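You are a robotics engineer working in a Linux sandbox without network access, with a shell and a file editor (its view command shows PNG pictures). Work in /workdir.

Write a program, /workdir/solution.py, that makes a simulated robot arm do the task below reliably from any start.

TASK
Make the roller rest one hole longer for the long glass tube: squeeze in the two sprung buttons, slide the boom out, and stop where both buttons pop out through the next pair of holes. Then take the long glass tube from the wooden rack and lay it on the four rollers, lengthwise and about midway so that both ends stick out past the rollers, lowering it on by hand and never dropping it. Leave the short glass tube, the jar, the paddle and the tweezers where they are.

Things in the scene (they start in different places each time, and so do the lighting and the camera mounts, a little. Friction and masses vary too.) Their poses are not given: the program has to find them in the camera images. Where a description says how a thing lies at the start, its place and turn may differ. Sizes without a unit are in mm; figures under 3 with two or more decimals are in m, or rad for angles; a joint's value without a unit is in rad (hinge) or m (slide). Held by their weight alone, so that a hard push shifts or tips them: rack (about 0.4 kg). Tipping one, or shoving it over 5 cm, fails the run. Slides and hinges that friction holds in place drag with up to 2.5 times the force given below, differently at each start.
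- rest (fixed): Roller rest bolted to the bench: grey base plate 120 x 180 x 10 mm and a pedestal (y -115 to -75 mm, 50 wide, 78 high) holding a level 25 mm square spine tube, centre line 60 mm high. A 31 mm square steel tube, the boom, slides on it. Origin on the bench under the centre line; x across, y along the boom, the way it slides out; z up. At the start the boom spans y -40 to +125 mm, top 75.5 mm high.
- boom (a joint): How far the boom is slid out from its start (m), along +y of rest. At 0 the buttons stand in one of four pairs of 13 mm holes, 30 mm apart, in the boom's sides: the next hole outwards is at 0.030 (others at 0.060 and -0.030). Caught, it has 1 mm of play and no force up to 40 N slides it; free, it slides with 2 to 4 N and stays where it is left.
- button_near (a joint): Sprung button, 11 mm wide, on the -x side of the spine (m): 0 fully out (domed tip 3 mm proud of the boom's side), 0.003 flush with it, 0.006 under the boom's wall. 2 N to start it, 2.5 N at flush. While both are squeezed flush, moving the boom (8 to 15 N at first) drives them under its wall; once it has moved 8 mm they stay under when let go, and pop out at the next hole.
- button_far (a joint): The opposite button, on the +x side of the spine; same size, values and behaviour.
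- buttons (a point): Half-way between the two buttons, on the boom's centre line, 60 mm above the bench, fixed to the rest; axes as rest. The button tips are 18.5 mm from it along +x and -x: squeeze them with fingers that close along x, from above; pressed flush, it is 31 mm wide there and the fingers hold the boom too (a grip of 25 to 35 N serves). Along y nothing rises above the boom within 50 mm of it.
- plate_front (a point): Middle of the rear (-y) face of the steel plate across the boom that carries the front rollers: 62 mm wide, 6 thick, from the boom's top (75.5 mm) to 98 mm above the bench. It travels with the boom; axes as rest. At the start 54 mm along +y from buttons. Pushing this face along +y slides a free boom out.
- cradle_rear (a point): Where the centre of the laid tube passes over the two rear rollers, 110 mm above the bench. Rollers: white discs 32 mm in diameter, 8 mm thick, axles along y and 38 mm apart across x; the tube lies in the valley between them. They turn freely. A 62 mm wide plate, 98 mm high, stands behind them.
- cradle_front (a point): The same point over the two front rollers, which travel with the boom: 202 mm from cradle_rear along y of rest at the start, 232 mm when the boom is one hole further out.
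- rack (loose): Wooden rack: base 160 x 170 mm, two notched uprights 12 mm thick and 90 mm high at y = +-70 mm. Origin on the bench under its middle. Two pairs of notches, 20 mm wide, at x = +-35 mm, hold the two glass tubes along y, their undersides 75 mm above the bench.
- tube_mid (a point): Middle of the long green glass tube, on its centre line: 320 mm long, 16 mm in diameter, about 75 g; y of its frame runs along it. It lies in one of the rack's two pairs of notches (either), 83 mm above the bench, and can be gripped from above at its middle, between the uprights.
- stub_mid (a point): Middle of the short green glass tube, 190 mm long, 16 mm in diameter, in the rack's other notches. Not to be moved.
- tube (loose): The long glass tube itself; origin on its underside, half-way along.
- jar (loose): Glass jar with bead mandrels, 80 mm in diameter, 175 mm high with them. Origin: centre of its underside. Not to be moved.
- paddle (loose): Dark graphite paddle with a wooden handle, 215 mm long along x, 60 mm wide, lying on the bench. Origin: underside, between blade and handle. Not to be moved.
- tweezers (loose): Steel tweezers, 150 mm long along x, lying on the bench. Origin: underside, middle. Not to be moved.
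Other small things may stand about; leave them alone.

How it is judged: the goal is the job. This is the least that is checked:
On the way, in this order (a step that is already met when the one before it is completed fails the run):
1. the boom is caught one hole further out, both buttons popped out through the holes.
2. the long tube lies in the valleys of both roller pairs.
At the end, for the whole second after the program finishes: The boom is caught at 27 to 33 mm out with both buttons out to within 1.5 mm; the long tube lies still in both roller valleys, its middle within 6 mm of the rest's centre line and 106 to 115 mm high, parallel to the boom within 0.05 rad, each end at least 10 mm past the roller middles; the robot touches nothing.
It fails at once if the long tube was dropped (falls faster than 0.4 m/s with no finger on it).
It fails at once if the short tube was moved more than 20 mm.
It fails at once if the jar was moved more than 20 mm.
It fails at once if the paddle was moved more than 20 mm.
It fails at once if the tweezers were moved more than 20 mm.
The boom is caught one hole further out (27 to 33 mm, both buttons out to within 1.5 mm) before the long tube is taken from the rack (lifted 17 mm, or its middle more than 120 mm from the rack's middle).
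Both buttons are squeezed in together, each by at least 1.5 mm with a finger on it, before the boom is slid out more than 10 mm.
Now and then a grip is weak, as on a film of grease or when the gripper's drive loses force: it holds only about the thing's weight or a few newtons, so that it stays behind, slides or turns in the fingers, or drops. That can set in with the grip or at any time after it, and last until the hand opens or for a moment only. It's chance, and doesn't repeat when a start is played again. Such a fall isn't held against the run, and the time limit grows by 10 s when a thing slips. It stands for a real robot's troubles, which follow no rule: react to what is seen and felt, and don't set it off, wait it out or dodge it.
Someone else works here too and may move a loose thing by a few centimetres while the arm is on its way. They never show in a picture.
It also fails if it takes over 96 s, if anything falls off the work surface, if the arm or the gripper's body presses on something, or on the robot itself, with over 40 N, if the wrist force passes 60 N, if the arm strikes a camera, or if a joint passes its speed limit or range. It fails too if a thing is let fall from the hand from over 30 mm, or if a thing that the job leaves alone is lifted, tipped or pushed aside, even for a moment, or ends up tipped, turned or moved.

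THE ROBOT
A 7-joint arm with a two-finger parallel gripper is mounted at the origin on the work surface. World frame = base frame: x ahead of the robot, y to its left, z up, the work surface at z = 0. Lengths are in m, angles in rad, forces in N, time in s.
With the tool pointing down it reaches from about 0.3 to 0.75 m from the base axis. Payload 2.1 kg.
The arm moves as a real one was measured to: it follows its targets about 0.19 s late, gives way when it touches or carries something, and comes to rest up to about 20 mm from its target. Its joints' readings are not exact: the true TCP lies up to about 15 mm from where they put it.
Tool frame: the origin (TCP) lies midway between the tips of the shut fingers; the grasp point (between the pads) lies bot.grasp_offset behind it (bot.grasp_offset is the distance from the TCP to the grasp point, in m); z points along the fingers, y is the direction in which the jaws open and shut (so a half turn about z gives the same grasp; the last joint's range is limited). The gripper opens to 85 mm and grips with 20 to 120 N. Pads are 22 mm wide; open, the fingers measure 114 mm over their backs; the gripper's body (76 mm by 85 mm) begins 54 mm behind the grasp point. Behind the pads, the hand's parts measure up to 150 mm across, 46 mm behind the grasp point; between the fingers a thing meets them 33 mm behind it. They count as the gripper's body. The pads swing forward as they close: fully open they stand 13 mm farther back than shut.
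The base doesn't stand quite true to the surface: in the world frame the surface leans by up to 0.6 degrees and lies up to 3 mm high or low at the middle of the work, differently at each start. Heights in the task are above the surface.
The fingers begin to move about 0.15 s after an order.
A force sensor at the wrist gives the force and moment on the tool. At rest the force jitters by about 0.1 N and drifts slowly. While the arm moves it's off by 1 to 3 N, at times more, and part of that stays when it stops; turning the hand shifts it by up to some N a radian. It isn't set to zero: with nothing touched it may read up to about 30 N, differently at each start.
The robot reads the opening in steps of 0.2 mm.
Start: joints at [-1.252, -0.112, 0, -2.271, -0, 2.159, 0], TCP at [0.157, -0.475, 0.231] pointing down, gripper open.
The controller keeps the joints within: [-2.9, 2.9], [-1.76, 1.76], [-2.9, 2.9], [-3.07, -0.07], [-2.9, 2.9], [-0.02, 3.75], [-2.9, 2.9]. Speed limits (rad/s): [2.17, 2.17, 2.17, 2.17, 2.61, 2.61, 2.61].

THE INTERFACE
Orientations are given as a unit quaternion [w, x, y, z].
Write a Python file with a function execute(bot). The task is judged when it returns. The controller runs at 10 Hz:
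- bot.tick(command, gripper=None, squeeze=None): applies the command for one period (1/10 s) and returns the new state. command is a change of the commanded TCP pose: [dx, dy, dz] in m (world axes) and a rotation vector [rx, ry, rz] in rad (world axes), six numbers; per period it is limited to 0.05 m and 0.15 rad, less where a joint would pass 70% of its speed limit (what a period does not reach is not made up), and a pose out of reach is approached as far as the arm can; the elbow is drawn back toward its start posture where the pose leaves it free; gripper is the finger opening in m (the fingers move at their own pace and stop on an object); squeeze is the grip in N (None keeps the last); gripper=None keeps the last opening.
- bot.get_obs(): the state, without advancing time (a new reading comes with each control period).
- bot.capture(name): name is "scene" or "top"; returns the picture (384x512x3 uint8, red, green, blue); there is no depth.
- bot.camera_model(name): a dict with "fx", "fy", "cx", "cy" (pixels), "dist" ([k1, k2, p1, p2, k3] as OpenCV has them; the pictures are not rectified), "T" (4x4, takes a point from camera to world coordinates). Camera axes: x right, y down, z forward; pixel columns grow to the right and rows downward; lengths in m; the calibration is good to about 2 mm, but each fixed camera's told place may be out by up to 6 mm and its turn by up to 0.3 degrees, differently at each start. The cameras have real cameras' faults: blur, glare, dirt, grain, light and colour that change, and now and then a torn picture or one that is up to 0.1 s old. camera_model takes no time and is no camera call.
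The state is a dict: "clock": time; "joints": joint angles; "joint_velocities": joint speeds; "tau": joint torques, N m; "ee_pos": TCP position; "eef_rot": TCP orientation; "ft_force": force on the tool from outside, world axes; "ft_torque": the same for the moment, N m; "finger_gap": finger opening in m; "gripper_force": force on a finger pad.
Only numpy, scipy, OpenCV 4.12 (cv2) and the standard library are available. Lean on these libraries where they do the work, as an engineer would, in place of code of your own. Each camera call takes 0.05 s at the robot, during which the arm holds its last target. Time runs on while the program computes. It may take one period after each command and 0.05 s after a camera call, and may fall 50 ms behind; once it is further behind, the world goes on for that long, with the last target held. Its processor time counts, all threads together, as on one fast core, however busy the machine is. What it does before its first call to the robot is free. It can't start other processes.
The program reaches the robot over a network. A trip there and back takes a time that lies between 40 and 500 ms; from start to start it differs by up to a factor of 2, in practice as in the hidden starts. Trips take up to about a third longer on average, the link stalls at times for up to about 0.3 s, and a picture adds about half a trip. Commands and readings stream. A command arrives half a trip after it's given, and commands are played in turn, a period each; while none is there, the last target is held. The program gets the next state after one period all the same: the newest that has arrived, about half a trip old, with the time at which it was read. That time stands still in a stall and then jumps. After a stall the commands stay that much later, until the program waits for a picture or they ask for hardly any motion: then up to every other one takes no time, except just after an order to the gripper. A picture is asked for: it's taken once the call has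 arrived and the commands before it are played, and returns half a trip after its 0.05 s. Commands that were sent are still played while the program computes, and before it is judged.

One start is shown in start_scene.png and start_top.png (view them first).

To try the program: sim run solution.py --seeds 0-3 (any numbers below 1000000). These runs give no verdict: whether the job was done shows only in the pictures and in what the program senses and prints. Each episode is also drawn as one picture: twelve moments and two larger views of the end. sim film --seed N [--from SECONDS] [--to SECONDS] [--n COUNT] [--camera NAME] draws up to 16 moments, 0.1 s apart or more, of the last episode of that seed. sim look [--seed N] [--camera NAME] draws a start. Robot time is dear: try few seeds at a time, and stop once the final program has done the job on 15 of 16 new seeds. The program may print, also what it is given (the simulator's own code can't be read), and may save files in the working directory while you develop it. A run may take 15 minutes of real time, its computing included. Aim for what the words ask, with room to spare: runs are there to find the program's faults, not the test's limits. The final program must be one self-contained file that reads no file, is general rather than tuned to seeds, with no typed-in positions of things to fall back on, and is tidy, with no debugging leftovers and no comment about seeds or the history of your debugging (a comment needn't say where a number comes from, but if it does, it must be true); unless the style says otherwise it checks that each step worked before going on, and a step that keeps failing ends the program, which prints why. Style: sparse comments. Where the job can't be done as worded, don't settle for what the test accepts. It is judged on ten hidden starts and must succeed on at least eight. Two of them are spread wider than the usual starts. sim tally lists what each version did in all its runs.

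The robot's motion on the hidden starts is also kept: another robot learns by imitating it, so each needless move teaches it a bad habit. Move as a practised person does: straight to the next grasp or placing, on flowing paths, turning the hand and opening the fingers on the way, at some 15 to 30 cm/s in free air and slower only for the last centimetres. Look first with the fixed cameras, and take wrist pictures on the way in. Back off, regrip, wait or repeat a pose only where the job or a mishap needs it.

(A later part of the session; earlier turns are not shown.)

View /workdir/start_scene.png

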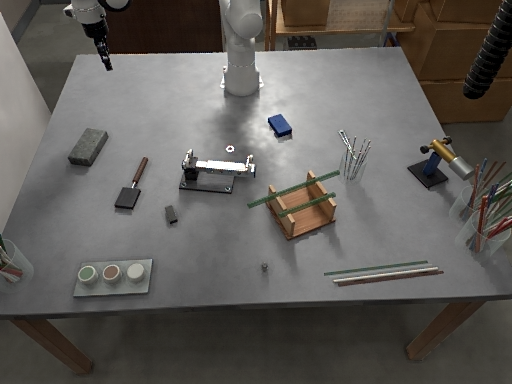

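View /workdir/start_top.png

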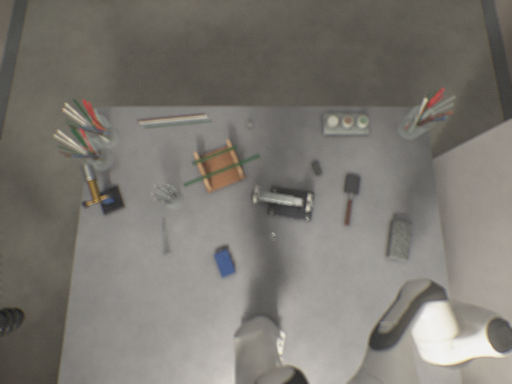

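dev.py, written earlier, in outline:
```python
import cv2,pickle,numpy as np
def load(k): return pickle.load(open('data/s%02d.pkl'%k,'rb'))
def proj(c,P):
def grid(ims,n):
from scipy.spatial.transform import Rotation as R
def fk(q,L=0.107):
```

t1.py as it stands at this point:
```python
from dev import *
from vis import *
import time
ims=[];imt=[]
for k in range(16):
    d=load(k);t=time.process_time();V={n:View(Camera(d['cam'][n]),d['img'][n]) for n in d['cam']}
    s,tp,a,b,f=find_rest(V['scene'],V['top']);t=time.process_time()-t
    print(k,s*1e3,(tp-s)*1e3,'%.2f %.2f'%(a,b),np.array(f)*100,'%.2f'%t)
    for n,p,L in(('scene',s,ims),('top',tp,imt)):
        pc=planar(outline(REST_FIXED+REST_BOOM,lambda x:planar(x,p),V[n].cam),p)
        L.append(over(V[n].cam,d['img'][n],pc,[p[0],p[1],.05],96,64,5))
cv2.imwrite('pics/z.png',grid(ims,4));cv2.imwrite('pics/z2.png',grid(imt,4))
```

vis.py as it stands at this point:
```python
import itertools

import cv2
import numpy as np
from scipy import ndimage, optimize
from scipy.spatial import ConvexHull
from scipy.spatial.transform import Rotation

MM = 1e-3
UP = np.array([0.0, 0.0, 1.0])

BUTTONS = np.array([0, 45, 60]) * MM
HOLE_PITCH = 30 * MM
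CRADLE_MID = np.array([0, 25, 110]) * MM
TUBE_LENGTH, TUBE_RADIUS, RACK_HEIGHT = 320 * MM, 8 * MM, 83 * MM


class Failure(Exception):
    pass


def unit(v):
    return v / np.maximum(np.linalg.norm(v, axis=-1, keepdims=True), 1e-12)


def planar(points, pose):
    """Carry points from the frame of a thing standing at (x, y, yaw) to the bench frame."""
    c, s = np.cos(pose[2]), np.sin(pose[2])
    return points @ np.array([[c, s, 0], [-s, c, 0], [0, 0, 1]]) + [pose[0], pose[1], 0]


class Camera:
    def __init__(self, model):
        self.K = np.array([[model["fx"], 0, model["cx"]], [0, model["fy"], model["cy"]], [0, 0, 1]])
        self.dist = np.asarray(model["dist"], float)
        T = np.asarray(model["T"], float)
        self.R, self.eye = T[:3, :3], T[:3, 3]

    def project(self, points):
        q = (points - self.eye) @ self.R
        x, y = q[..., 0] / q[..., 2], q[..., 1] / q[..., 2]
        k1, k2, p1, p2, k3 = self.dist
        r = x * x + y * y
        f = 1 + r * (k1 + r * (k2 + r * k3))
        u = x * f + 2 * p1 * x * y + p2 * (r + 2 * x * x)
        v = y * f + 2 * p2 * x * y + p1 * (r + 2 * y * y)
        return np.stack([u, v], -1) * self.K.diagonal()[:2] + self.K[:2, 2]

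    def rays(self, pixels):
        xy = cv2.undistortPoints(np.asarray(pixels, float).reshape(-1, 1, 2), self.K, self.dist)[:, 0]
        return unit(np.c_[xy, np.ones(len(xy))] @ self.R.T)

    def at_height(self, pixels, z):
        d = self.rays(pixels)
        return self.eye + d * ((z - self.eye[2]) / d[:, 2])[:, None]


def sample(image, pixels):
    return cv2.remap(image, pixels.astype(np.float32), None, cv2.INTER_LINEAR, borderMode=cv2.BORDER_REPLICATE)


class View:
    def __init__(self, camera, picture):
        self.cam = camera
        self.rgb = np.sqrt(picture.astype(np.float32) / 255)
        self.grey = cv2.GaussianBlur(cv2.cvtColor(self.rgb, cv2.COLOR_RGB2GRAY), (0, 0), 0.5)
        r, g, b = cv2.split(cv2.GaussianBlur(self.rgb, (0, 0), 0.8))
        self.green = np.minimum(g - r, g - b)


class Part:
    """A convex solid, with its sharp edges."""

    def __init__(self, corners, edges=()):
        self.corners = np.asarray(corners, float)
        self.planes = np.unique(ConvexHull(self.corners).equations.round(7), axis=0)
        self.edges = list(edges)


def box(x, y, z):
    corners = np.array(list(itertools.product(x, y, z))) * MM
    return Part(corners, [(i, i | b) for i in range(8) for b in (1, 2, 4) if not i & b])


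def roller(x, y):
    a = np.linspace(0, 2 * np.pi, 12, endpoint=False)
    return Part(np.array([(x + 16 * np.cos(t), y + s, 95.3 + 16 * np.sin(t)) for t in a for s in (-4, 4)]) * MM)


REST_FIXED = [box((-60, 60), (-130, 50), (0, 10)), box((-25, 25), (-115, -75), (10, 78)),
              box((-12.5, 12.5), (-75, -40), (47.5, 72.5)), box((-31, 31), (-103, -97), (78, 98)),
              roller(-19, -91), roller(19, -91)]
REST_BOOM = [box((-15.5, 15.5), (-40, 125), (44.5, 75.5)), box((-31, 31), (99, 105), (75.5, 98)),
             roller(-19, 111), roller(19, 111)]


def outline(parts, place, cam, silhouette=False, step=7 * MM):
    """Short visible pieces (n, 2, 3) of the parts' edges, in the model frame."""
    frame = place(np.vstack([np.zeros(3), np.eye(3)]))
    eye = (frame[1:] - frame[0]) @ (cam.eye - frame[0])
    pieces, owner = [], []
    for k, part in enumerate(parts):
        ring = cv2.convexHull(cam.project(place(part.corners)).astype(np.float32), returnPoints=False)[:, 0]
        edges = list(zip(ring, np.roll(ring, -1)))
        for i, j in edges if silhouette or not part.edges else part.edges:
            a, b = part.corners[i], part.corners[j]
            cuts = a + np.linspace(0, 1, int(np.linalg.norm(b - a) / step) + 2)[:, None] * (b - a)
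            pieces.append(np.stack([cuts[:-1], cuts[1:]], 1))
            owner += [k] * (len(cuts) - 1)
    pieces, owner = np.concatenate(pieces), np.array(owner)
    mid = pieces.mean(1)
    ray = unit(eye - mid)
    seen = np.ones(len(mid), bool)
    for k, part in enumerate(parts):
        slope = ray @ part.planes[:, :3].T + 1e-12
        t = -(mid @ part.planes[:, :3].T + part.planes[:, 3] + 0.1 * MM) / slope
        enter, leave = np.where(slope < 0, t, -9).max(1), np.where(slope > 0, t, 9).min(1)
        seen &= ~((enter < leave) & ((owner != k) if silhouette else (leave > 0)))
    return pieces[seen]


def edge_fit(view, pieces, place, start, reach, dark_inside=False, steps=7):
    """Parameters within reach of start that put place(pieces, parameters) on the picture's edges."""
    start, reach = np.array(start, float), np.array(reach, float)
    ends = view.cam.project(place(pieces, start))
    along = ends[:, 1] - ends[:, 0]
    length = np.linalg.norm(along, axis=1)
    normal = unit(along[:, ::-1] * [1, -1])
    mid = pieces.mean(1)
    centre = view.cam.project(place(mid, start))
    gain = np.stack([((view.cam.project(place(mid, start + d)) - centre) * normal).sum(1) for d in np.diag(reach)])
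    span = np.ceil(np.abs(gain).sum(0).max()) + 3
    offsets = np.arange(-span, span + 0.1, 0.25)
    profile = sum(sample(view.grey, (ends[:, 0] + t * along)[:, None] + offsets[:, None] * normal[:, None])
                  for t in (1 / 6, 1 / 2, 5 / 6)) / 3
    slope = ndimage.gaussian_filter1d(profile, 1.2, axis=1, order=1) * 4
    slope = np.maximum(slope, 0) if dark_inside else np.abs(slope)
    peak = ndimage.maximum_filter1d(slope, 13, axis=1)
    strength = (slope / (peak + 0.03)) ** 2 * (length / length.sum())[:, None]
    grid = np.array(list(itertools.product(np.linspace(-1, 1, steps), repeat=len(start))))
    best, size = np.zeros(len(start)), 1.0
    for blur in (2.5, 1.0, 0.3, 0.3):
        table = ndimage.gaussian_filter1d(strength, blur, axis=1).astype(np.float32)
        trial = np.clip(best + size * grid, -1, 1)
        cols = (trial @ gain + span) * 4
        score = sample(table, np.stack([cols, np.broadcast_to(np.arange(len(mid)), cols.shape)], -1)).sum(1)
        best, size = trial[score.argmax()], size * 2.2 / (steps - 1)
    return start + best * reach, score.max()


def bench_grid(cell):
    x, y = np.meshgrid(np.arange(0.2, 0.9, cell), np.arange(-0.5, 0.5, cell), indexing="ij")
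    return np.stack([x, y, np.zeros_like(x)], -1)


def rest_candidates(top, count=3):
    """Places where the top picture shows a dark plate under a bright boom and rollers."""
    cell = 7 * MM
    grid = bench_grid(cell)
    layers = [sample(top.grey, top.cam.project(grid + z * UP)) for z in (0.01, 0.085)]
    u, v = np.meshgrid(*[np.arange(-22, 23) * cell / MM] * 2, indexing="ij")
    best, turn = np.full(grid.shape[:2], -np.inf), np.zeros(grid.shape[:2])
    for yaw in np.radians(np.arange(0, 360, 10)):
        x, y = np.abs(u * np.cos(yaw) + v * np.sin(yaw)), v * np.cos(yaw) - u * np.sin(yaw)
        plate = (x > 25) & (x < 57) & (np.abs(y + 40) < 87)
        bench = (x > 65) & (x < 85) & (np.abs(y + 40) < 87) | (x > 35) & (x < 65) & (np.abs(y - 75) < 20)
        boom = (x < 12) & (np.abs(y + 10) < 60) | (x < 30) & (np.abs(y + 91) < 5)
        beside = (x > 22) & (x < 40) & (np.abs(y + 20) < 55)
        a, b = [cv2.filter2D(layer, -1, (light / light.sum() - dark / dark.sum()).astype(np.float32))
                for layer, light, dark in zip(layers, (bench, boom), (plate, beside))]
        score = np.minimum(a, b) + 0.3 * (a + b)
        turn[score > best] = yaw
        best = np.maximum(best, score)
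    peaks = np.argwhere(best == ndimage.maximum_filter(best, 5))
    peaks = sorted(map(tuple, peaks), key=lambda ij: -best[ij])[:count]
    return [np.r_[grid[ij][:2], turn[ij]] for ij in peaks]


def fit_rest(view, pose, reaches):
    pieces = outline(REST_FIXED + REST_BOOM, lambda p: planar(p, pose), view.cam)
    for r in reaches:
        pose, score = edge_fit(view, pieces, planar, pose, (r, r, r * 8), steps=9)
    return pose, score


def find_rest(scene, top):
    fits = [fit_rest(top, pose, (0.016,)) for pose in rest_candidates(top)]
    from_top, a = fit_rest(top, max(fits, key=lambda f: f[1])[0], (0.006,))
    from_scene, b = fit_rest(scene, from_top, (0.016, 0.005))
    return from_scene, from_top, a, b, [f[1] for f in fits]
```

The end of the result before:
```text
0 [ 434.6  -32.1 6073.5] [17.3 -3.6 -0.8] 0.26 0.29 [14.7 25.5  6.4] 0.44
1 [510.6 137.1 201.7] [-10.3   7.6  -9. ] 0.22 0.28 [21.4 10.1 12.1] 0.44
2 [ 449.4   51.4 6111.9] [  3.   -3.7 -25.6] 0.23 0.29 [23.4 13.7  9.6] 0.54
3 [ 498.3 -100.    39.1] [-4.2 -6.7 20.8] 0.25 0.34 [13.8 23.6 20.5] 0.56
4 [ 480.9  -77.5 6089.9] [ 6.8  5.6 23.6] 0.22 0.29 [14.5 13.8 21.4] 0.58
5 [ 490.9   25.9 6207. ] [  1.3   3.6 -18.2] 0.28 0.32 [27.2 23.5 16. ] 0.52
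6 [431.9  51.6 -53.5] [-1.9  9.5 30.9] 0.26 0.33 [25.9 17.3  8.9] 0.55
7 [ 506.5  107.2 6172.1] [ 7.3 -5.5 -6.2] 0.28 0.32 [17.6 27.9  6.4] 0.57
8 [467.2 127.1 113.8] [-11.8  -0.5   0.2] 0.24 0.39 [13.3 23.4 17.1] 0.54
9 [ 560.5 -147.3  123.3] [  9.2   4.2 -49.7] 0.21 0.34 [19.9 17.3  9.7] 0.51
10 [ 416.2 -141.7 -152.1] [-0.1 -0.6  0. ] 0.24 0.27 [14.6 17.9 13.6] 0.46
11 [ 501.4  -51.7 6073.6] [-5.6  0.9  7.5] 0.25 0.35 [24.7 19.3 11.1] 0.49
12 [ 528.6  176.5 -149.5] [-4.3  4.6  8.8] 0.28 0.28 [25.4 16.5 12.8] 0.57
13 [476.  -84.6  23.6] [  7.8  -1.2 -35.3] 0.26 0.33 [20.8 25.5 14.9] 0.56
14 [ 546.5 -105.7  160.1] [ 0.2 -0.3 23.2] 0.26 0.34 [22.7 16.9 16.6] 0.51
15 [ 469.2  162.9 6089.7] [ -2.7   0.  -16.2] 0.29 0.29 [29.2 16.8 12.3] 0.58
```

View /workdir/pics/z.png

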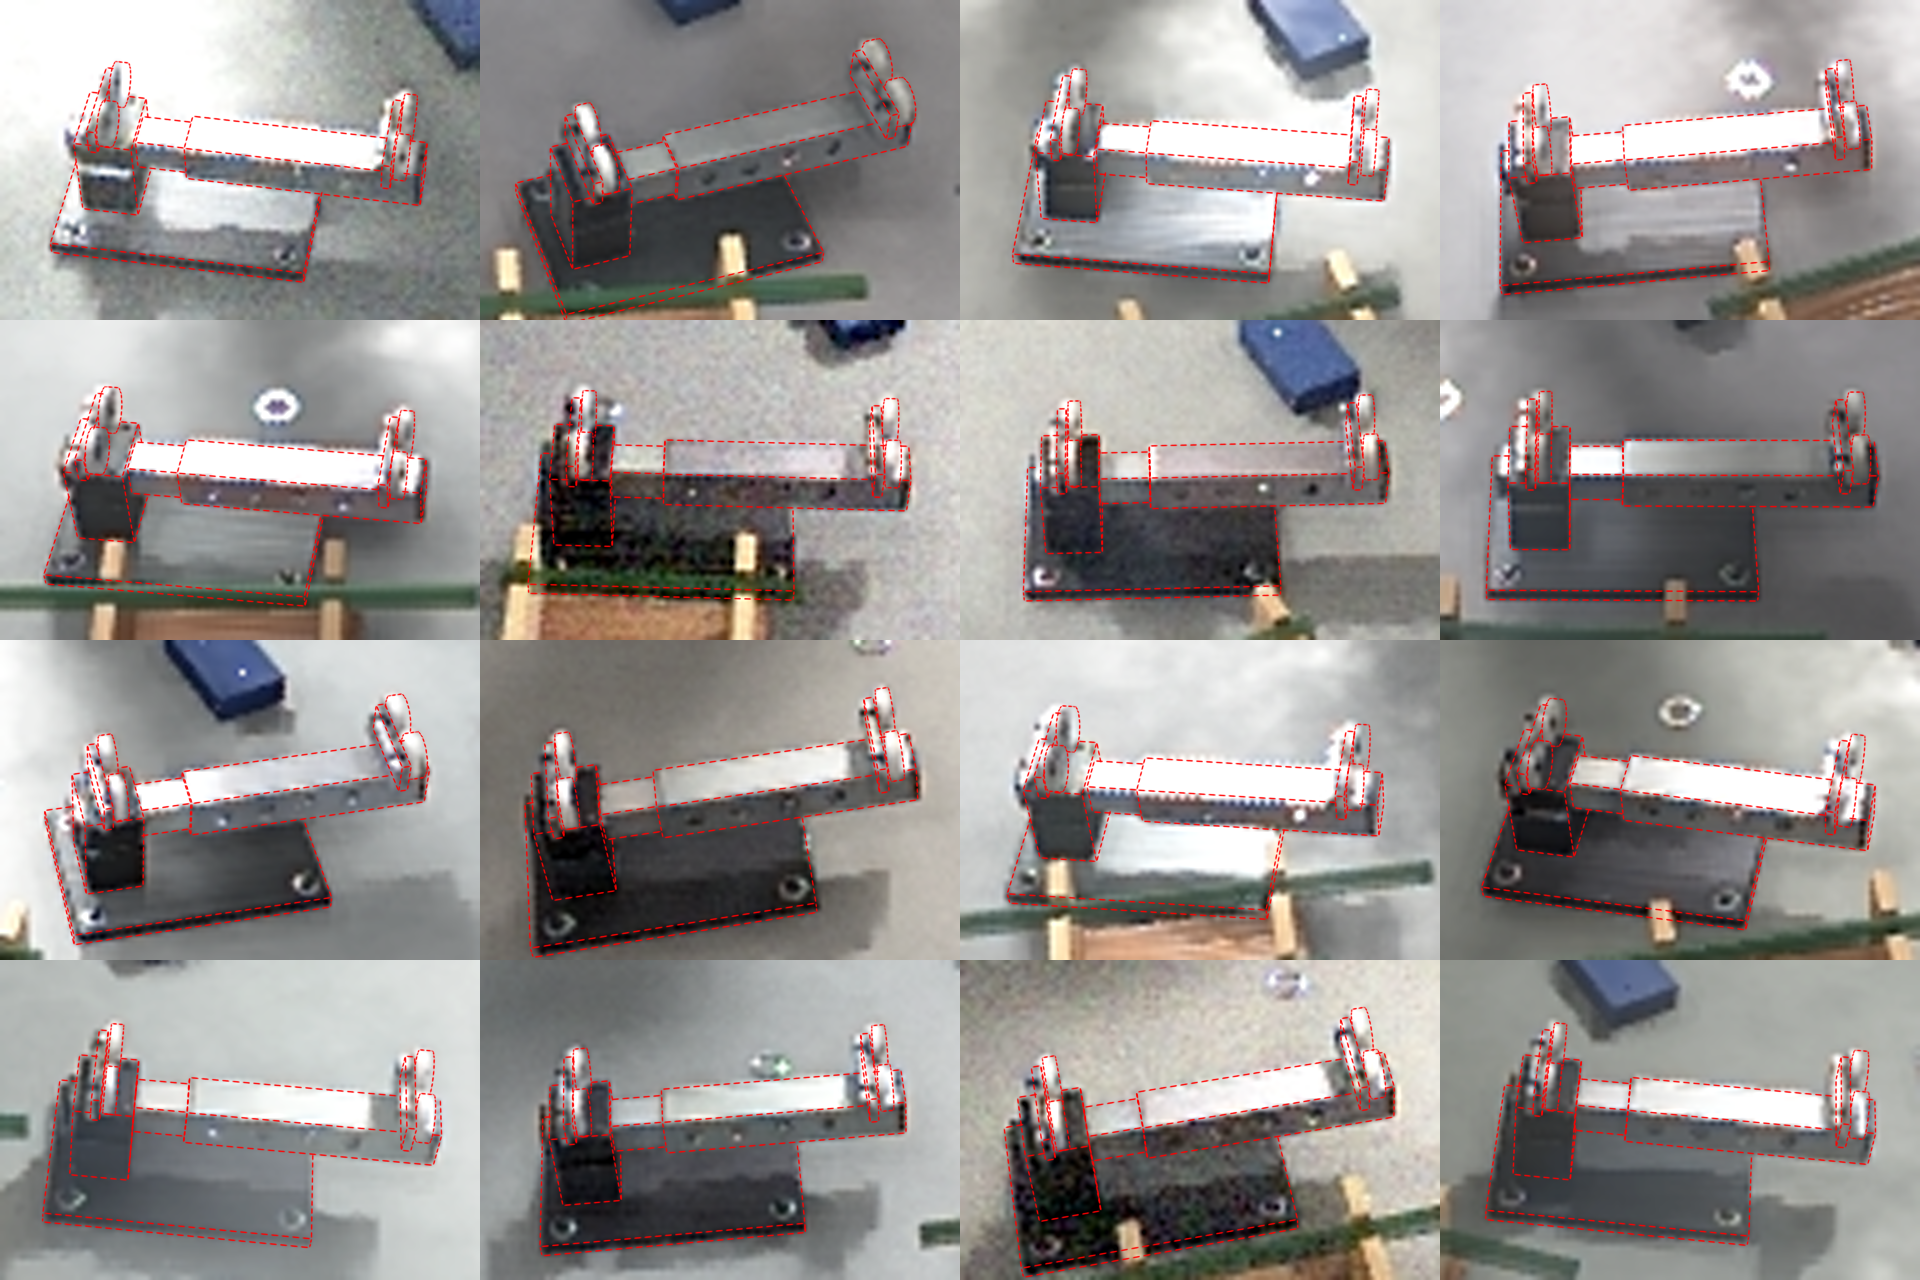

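```bash
cd /workdir; cat >> vis.py <<'E'


def drum(radius, z0, z1):
    a = np.linspace(0, 2 * np.pi, 20, endpoint=False)
    return [(radius * np.cos(t), radius * np.sin(t), z) for t in a for z in (z0, z1)]


def link(a, b, width, thickness):
    """A bar between two (y, z) pivots."""
    a8 = np.arange(8) * np.pi / 4
    return [(x, y + thickness / 2 * np.cos(t), z + thickness / 2 * np.sin(t))
            for x in (-width / 2, width / 2) for y, z in (a, b) for t in a8]


def hand_parts(gap):
    """The gripper in the tool frame: body and both finger linkages at this opening."""
    y = gap / MM / 2
    pivot = np.array([13.2, -101.7])
    knuckle = np.array([y + 7.5, pivot[1] + np.sqrt(57.5 ** 2 - (y - 5.7) ** 2)])
    elbow = knuckle + [18, -6.5]
    drive = np.array([30.6, -107.7])
    swing = np.arctan2(*(knuckle - pivot)) - np.arctan2(37, 44)
    crank = drive + 32.1 * np.array([np.sin(1.762 + swing), np.cos(1.762 + swing)])
    tip = knuckle[1] + 44.5
    finger = [link(pivot, knuckle, 39, 12), link(drive, crank, 22, 12), link(crank, elbow, 22, 12),
              link(knuckle, elbow, 27, 12),
              list(itertools.product((-11, 11), (y, y + 7.5), (tip - 37.5, tip))),
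              link(knuckle + [4, 0], (y + 8, tip - 22), 15, 12)]
    solids = [drum(37.5, -173.4, -130) + list(itertools.product((-19.5, 19.5), (-37, 37), (-100,)))]
    solids += [np.array(s) * [1, side, 1] for s in finger for side in (1, -1)]
    return [Part(np.array(s) * MM) for s in solids]
E
cat > t2.py <<'E'
from dev import *
from vis import *
A=B=C=0
for k in range(16):
    d=load(k);V={n:View(Camera(d['cam'][n]),d['img'][n]) for n in d['cam']}
    s,tp,a,b,f=find_rest(V['scene'],V['top'])
    y,z=np.meshgrid(np.arange(-140,140,.2),np.arange(120,20,-.2));c=V['scene']
    A=A+sample(c.rgb,c.cam.project(planar(np.stack([y*0+15.5,y,z],-1)*MM,s)))
    B=B+sample(c.rgb,c.cam.project(planar(np.stack([70-z,y,y*0+105],-1)*MM,s)));c=V['top']
    C=C+sample(c.rgb,c.cam.project(planar(np.stack([70-z,y,y*0+105],-1)*MM,tp)))
im=(np.vstack([A,B,C])[...,::-1]/16)**2*255;im=np.ascontiguousarray(im.astype(np.uint8))
for y in(-91,-15,15,45,75,99,111): im[::6,(y+140)*5]=(0,0,255)
im[300,::6]=im[750,::6]=im[1250,::6]=(0,0,255)
cv2.imwrite('pics/z.png',im)
import glob
ims=[]
for f in sorted(glob.glob('data/m*.pkl')):
    d=pickle.load(open(f,'rb'));cam=Camera(d['cam']['scene'])
    for n,im,o,_ in d['shots'][2:]:
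        if n!='scene':continue
        M=R.from_quat(o['eef_rot'],scalar_first=True).as_matrix();pl=lambda p:p@M.T+o['ee_pos']
        pc=pl(outline(hand_parts(o['finger_gap']),pl,cam,True))
        ax=cam.R[:,:2].T;v=View(cam,im)
        x,sc=edge_fit(v,pc,lambda p,x:p+x@ax,(0,0),(.025,.025),steps=15);print(x*1e3,sc)
        ims.append(over(cam,im,pc+x@ax,o['ee_pos']+[0,0,.08],60,70,7))
cv2.imwrite('pics/z2.png',grid(ims,5))
E
python3 t2.py
```

View /workdir/pics/z.png

View /workdir/pics/z2.png

```text
[  1.8 -11.8] 0.19181597
[ 1.1 -3.4] 0.2011727
[ 2.6 -3.4] 0.30749103
[ 5.8 -5.6] 0.26364958
[ 5.8 -5.9] 0.2998993
[ -1.6 -13.9] 0.27414516
[ -4.1 -15.2] 0.2402051
[-0.2  6.6] 0.3138453
[2.1 4.2] 0.30934048
[1.8 3.6] 0.3205371
```

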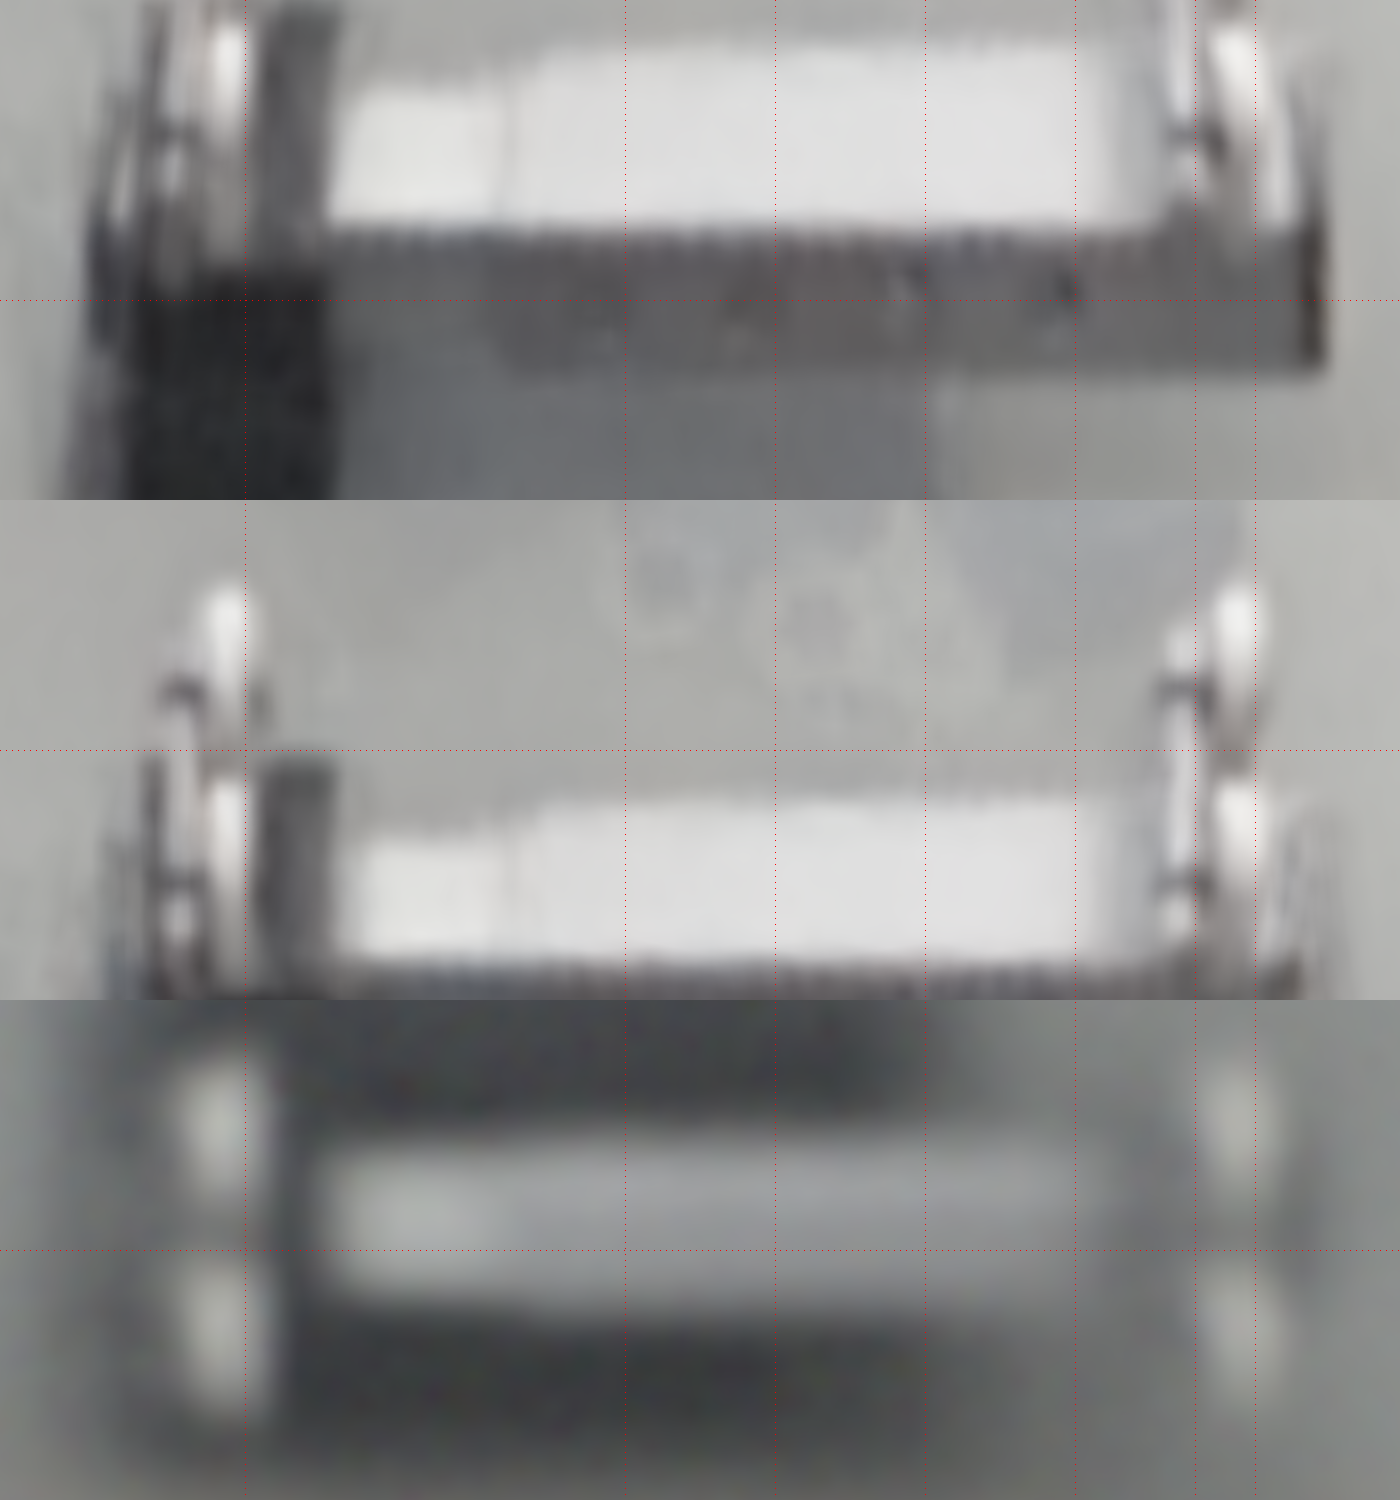

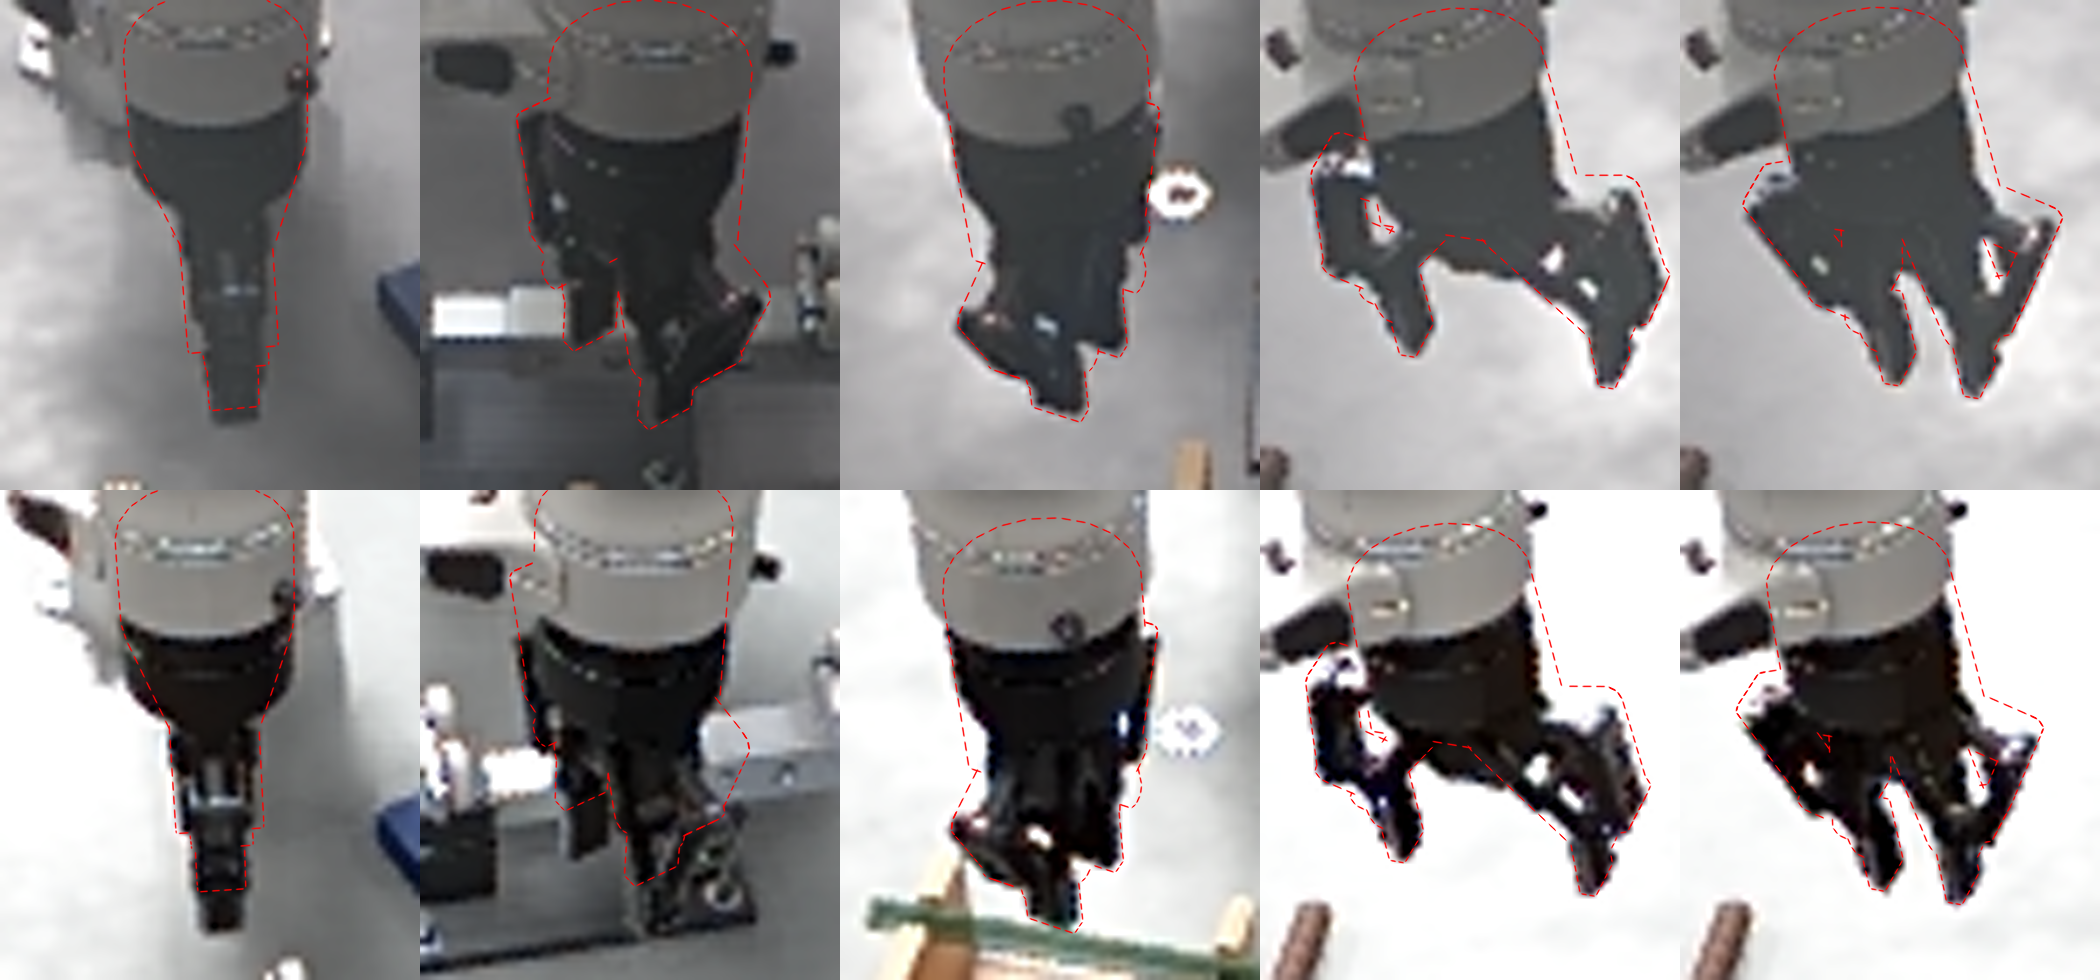

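```bash
cd /workdir; python3 - <<'E'
s=open('vis.py').read()
s=s.replace("[0, 45, 60]","[0, 40, 60]").replace("[0, 25, 110]","[0, 21, 110]").replace("(-103, -97)","(-108, -102)").replace("-91)","-95)").replace("(99, 105)","(94, 100)").replace(", 111)",", 107)").replace("y + 91","y + 95")
s=s[:s.index("def hand_parts")]
s+='''H=dict(r=37.5,zb=-135,bx=15,by=37,bz=-92,sw=35,st=12,dw=18,dt=10,cw=18,ct=10,fw=27,ft=12,pt=7.5,pw=11,tip=44.5,kw=15,fr=42,fz=-173.4,r2=30,z2=-128)
def hand_outline(gap, place, cam):
    y = gap / MM / 2
    pivot = np.array([13.2, -101.7])
    knuckle = np.array([y + 7.5, pivot[1] + np.sqrt(57.5 ** 2 - (y - 5.7) ** 2)])
    elbow = knuckle + [18, -6.5]
    drive = np.array([30.6, -107.7])
    swing = np.arctan2(*(knuckle - pivot)) - np.arctan2(37, 44)
    crank = drive + 32.1 * np.array([np.sin(1.762 + swing), np.cos(1.762 + swing)])
    tip = knuckle[1] + H['tip']
    finger = [link(pivot, knuckle, H['sw'], H['st']), link(drive, crank, H['dw'], H['dt']), link(crank, elbow, H['cw'], H['ct']),
              link(knuckle, elbow, H['fw'], H['ft']),
              list(itertools.product((-H['pw'], H['pw']), (y, y + H['pt']), (tip - 37.5, tip))),
              link(knuckle + [4, 0], (y + 8, tip - 22), H['kw'], 12)]
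    solids = [drum(H['r'], -173.4, H['zb'])+drum(H['r2'],-170,H['z2']), list(itertools.product((-H['bx'], H['bx']), (-H['by'], H['by']), (-140,H['bz'])))]
    solids += [np.array(s) * [1, side, 1] for s in finger for side in (1, -1)]
    flange = Part(np.array(drum(H['fr'], -260, H['fz'])) * MM)
    pieces = outline([Part(np.array(s) * MM) for s in solids], place, cam, True, cover=[flange])
    rim = outline([flange], place, cam, True)
    rim = rim[np.abs(rim[:, :, 2]-H['fz']*MM).max(1) < 1e-6][1:-1, ::-1]
    return np.concatenate([pieces, rim])
'''
s=s.replace("silhouette=False, step=7 * MM):","silhouette=False, cover=(), step=7 * MM):").replace("""    for k, part in enumerate(parts):
        slope""","""    for k, part in enumerate([*parts, *cover]):
        slope""")
s=s.replace("rim = rim[np.abs(rim[:, :, 2]-H['fz']*MM).max(1) < 1e-6][1:-1, ::-1]","rim = rim[np.abs(rim[:, :, 2]-H['fz']*MM).max(1) < 1e-6][:, ::-1]")
open('vis.py','w').write(s)
E
cat > t3.py <<'E'
from dev import *
from vis import *
import glob,vis,sys,time
S=[]
for f in sorted(glob.glob('data/m*.pkl')):
    d=pickle.load(open(f,'rb'));cam=Camera(d['cam']['scene'])
    for n,im,o,_ in d['shots'][2:]:
        if n=='scene':S.append([cam,im,View(cam,im),o,np.zeros(2)])
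def run(s,reach,steps):
    cam,im,v,o,x0=s
    M=R.from_quat(o['eef_rot'],scalar_first=True).as_matrix();pl=lambda p:p@M.T+o['ee_pos']
    pc=pl(hand_outline(o['finger_gap'],pl,cam));ax=cam.R[:,:2].T
    x,sc=edge_fit(v,pc,lambda p,x:p+x@ax,x0,(reach,reach),True,steps=steps)
    return x,sc,pc+x@ax
def show():
    ims=[]
    for s in S:
        t=time.process_time();s[4]=np.zeros(2);s[4],sc,pc=run(s,.025,15);print(s[4]*1e3,sc,time.process_time()-t)
        ims.append(over(s[0],s[1],pc,s[3]['ee_pos']+[0,0,.08],60,70,7))
    cv2.imwrite('pics/z2.png',grid(ims,5))
show()
tot=lambda:np.mean([run(s,.004,7)[1] for s in S])
best=tot()
for step in(3,2,1):
    for k in H:
        if k in('pw','tip'):continue
        for sg in(1,-1):
            while 1:
                H[k]+=sg*step;t=tot()
                if t>best+5e-4:best=t
                else:H[k]-=sg*step;break
    print(best,H)
show()
E
time python3 t3.py
```

View /workdir/pics/z2.png

```text
[ 2.2 -6.9] 0.30101427 0.012324745000000137
[ 0.3 -3.9] 0.26923794 0.011588214999999957
[ 1.6 -5.3] 0.3228177 0.01097583499999999
[ 5.4 -6.7] 0.28326756 0.01148704399999989
[ 5.1 -2.5] 0.27016586 0.01239326499999982
[-1.8  4. ] 0.43256462 0.010576533999999915
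[-4.1  6.6] 0.30413976 0.010776295000000102
[-1.8  4.7] 0.3868607 0.010466973999999851
[1.3 2.6] 0.32907957 0.011264483999999797
[2.2 2.7] 0.31952986 0.011463165000000108
0.39983147 {'r': 37.5, 'zb': -126, 'bx': 9, 'by': 37, 'bz': -89, 'sw': 32, 'st': 9, 'dw': 15, 'dt': 13, 'cw': 24, 'ct': 10, 'fw': 21, 'ft': 15, 'pt': 7.5, 'pw': 11, 'tip': 44.5, 'kw': 12, 'fr': 42, 'fz': -173.4, 'r2': 30, 'z2': -128}
0.40455452 {'r': 37.5, 'zb': -126, 'bx': 9, 'by': 35, 'bz': -89, 'sw': 32, 'st': 9, 'dw': 15, 'dt': 15, 'cw': 24, 'ct': 12, 'fw': 21, 'ft': 15, 'pt': 7.5, 'pw': 11, 'tip': 44.5, 'kw': 12, 'fr': 42, 'fz': -173.4, 'r2': 30, 'z2': -128}
0.41719985 {'r': 36.5, 'zb': -124, 'bx': 9, 'by': 35, 'bz': -88, 'sw': 32, 'st': 9, 'dw': 15, 'dt': 16, 'cw': 24, 'ct': 12, 'fw': 21, 'ft': 15, 'pt': 8.5, 'pw': 11, 'tip': 44.5, 'kw': 12, 'fr': 42, 'fz': -173.4, 'r2': 30, 'z2': -128}
[ 1.7 -6.9] 0.39082024 0.009791504000000728
[ 0.7 -4.4] 0.33865267 0.010288603999999424
[ 1.5 -5.3] 0.4343052 0.009837304000001268
[ 4.8 -7. ] 0.30757466 0.010445314000000039
[ 4.6 -6.4] 0.36293823 0.010592665000000778
[-1.4  3.8] 0.55274725 0.009851383999999186
[-2.2  6.1] 0.35266927 0.009660462999999453
[-1.4  4.7] 0.48424757 0.009587034000000827
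[0.7 2.7] 0.35941708 0.01034801399999985
[0.6 2.7] 0.43334222 0.010446564000000436

real	0m13.378s
user	0m13.790s
sys	0m0.162s
```

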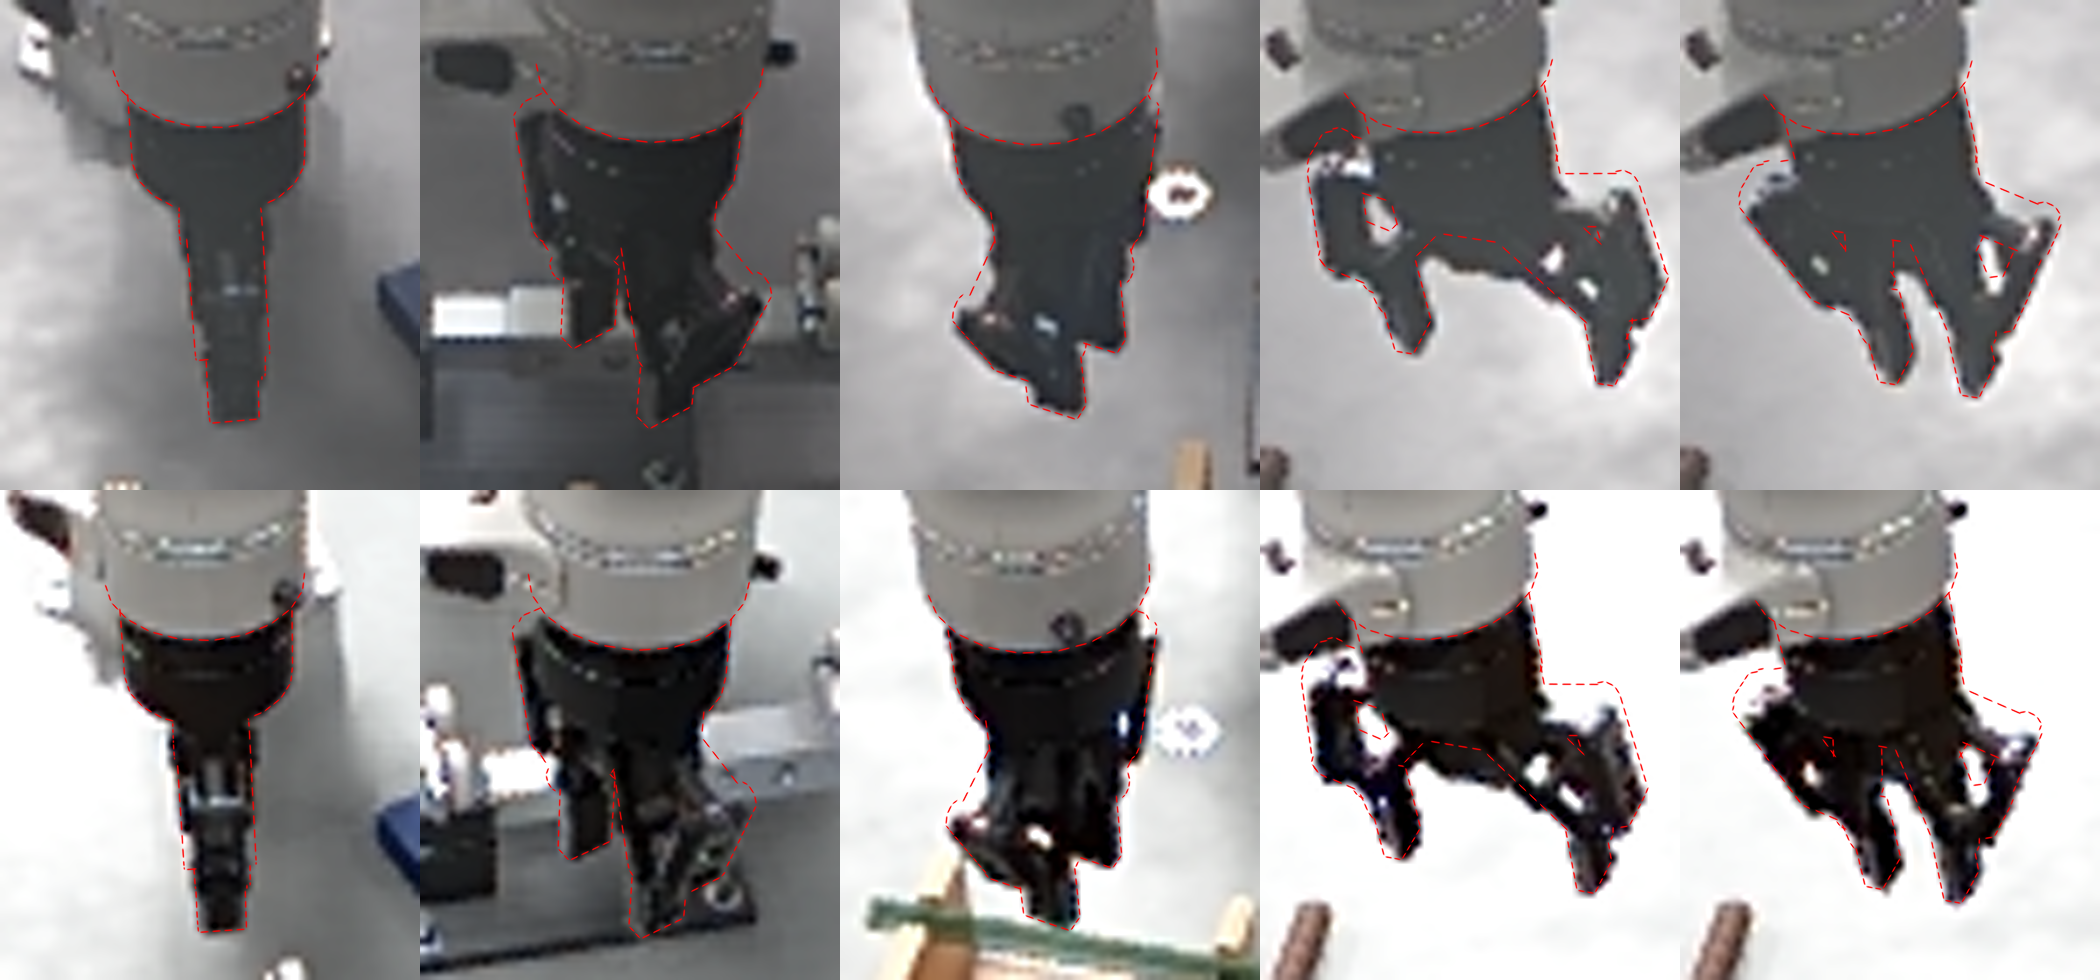

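```bash
cd /workdir; cat > probe3.py <<'E'
import numpy as np, pickle
from scipy.spatial.transform import Rotation as R
def execute(bot):
    log=[]
    o=bot.get_obs(); S={'p':o['ee_pos'].copy(),'R':R.from_quat(o['eef_rot'],scalar_first=True)}
    def step(dp,dr):
        S['p']=S['p']+dp; S['R']=R.from_rotvec(dr)*S['R']
        o=bot.tick(np.r_[dp,dr]); log.append((S['p'].copy(),S['R'].as_quat(),None,o))
    def go(p,yaw,T,hold=0):
        p0,R0=S['p'].copy(),S['R']; R1=R.from_euler('z',yaw)*R.from_matrix([[0,-1,0],[-1,0,0],[0,0,-1]])
        rv=(R1*R0.inv()).as_rotvec(); n=int(T*10); s0=0
        for i in range(1,n+hold+1):
            t=min(1,i/n); s=t**3*(10-15*t+6*t*t)
            step((np.array(p)-p0)*(s-s0),rv*(s-s0)); s0=s
    for c,T in(([.47,0,.2],3),([.66,.05,.2],1.5)):
        go(c,0,T,8)
        for v in([0,0,-3,0,0,0],[3,0,0,0,0,0],[0,3,0,0,0,0],[0,0,0,0,0,10],[0,0,0,10,0,0]):
            for s in(1,-1):
                for i in range(15): x=np.array(v)*1e-3*s; step(x[:3],x[3:])
    pickle.dump(log,open('data/fric.pkl','wb'))
E
sim run probe3.py --seeds 3; cat > t4.py <<'E'
from dev import *
from scipy.optimize import least_squares
log=pickle.load(open('data/fric.pkl','rb'))
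P=np.array([l[0] for l in log]);Q=R.from_quat([l[1] for l in log]);O=[l[3] for l in log];t=np.array([o['clock'] for o in O])
print(np.round((t-.1*np.arange(len(t)))[::12]*100))
X=np.c_[[o['ee_pos'] for o in O],(R.from_quat([o['eef_rot'] for o in O],scalar_first=True)*Q[100].inv()).as_rotvec()]
C=np.c_[P,(Q*Q[100].inv()).as_rotvec()]
rows=[]
for st in list(range(38,188,15))+list(range(211,346,15)):
    i=st+16;v=(C[st+8]-C[st+7])*10
    e=C[st+8]+v*(t[i]-.1*(st+8))-X[i]
    print(st,v*1e3,e*1e3,O[i]['joint_velocities']*1e3,O[i]['tau'])
    rows.append((e,v,O[i]['joints'],O[i]['joint_velocities']))
pickle.dump(rows,open('data/rows.pkl','wb'))
E
python3 t4.py
```

```text
seed 3: ran (37.66 s)
  peaks (forces smoothed over 0.04 s; joint_speed as a share of its limit): {'wrist_N': 0.98, 'joint_speed': 0.41}
seed 3 drawn, picture: /workdir/pics/film_21_3.png
1 run
[ 0. -0. -1. -2. -2. -3. -4. -6. -0. -3. -3. -3.  0. -0.  0. -1. -0. -0.  0.  0. -2. -5. -3. -1. -3. -4. -7. -1. -2. -0.  0.]
38 [  0.   0. -30.   0.   0.   0.] [  1.5   0.2 -15.9  -6.2 -18.2 -14.4] [ 88.7  57.  -86.2 -29.6 -28.5  83.1  22. ] [  0.8 -25.1  -1.3  20.5  -0.1   3.1   0.4]
53 [ 0.  0. 30.  0.  0.  0.] [ -3.6  -0.   21.6  -6.5   4.3 -15.5] [ 52.  -47.  -52.8  36.3  -2.4 -81.7   0.8] [  0.8 -27.2  -1.2  22.9  -0.1   1.7   0.4]
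68 [30.  0.  0.  0.  0.  0.] [ 15.1   0.2   2.4  -4.3  14.2 -15.7] [ 30.4  85.1 -29.7 100.2 -11.8 -15.3   7.8] [  0.8 -28.1  -0.8  23.4  -0.1   1.7   0.4]
83 [-30.   0.   0.   0.   0.   0.] [-23.2   0.5   5.   -3.2  -4.1 -15.3] [ 17.5 -89.  -18.4 -98.   -0.3   0.2  -0.2] [  0.8 -29.   -0.8  21.4   0.1   2.    0.4]
98 [ 0. 30.  0.  0.  0.  0.] [ -6.2  16.1   4.   -0.9  -5.4 -15.5] [50.2  0.4 13.2 -0.6 -0.8 -0.4 62.5] [  0.9 -27.5   0.4  21.7   0.3   2.1   0.4]
113 [  0. -30.   0.   0.   0.   0.] [ -7.3 -17.4   4.    0.2  -5.4  13.1] [-26.    1.2 -39.    0.3  -7.8  -0.6 -59. ] [ -0.8 -27.8  -0.7  21.4  -0.1   2.1  -0.4]
128 [  0.   0.   0.   0.   0. 100.] [-7.3 -3.   4.1  0.2 -5.6 60.1] [  -0.4    0.3   -1.4   -0.4   -1.3    0.  -100.5] [ -0.2 -27.9  -0.7  21.4  -0.1   2.1  -0.4]
143 [   0.    0.    0.   -0.    0. -100.] [ -7.3  -1.4   4.1   0.1  -5.6 -73.8] [-2.3 -1.3  0.6 -0.3 -0.5 -0.4 98.1] [ -0.7 -27.9  -0.2  21.4   0.3   2.1   0.5]
158 [  0.   0.   0. 100.   0.  -0.] [-7.8  1.5  3.8 78.6 -0.3  6. ] [  -7.2   -0.3  -36.3   -2.9  118.2    0.1 -117.9] [ -0.8 -27.5  -0.6  21.4   1.3   1.7  -0.5]
173 [   0.    0.    0. -100.   -0.    0.] [ -6.4  -0.1   4.7 -59.1  -7.1 -15.4] [   0.1    0.2   43.3    0.2 -118.7    0.   117.9] [ -0.2 -28.    0.6  21.7  -0.1   2.2   0.4]
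211 [  0.   0. -30.   0.   0.   0.] [  1.8   0.9 -17.4  -3.6 -18.2 -17.2] [ 6.1 49.  -7.  -4.9 -0.1 54.1 -0.6] [  0.8 -44.7   0.1  22.3   0.3   3.2   0.4]
226 [ 0.  0. 30.  0.  0.  0.] [ -4.7   0.6  24.6  -2.5   8.3 -17.5] [  2.1 -31.6  -2.4  32.3  -0.9 -65.6   0.6] [  0.8 -47.    0.   24.5   0.5   1.7   0.4]
241 [30.  0.  0.  0.  0.  0.] [ 18.6   1.4   2.1  -1.4  10.2 -13.5] [  0.6 100.5  -1.6 162.4   0.2 -61.5   0.9] [  0.8 -46.8   0.1  25.    0.5   1.7   0.3]
256 [-30.   0.   0.   0.   0.   0.] [-22.8   0.8   4.4   1.2 -18.7 -16.3] [   3.  -100.1   -0.8 -148.2    0.8   39.    -1.6] [  0.9 -48.5   0.   22.9   0.6   3.2   0.4]
271 [ 0. 30.  0.  0.  0.  0.] [ -1.6  18.2   3.9   2.8 -20.6 -17.5] [42.5 -0.8  0.6 -0.  -0.9  0.7 43.9] [  0.9 -46.9   1.   23.4   0.4   3.1   0.4]
286 [  0. -30.   0.   0.   0.   0.] [ -3.8 -17.7   3.9   9.9 -19.9  12.4] [-35.7  -0.8 -11.2  -4.9  -0.6   4.3 -45.8] [ -0.7 -47.3  -0.3  22.8   0.5   3.2  -0.4]
301 [  0.   0.   0.  -0.  -0. 100.] [ -4.4  -0.3   4.4   9.8 -19.7  68.6] [  -1.2   -1.1   -0.6   -1.1   -0.2    1.7 -101.7] [ -0.7 -47.4   0.8  22.8   0.3   3.2  -0.4]
316 [   0.    0.    0.    0.    0. -100.] [ -4.5   0.7   4.4  10.1 -19.2 -75.2] [-0.3 -0.1 -0.7  0.5 -0.3  0.8 98.8] [ -0.3 -47.4  -0.1  22.9   0.8   3.1   0.4]
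331 [  0.   0.   0. 100.   0.  -0.] [ -4.5   3.6   4.8  81.3 -20.6   8.3] [-62.1  -1.   31.3  -5.7 100.1   0.1 -81.3] [ -0.8 -47.3   1.2  22.8   1.5   3.1  -0.4]
```

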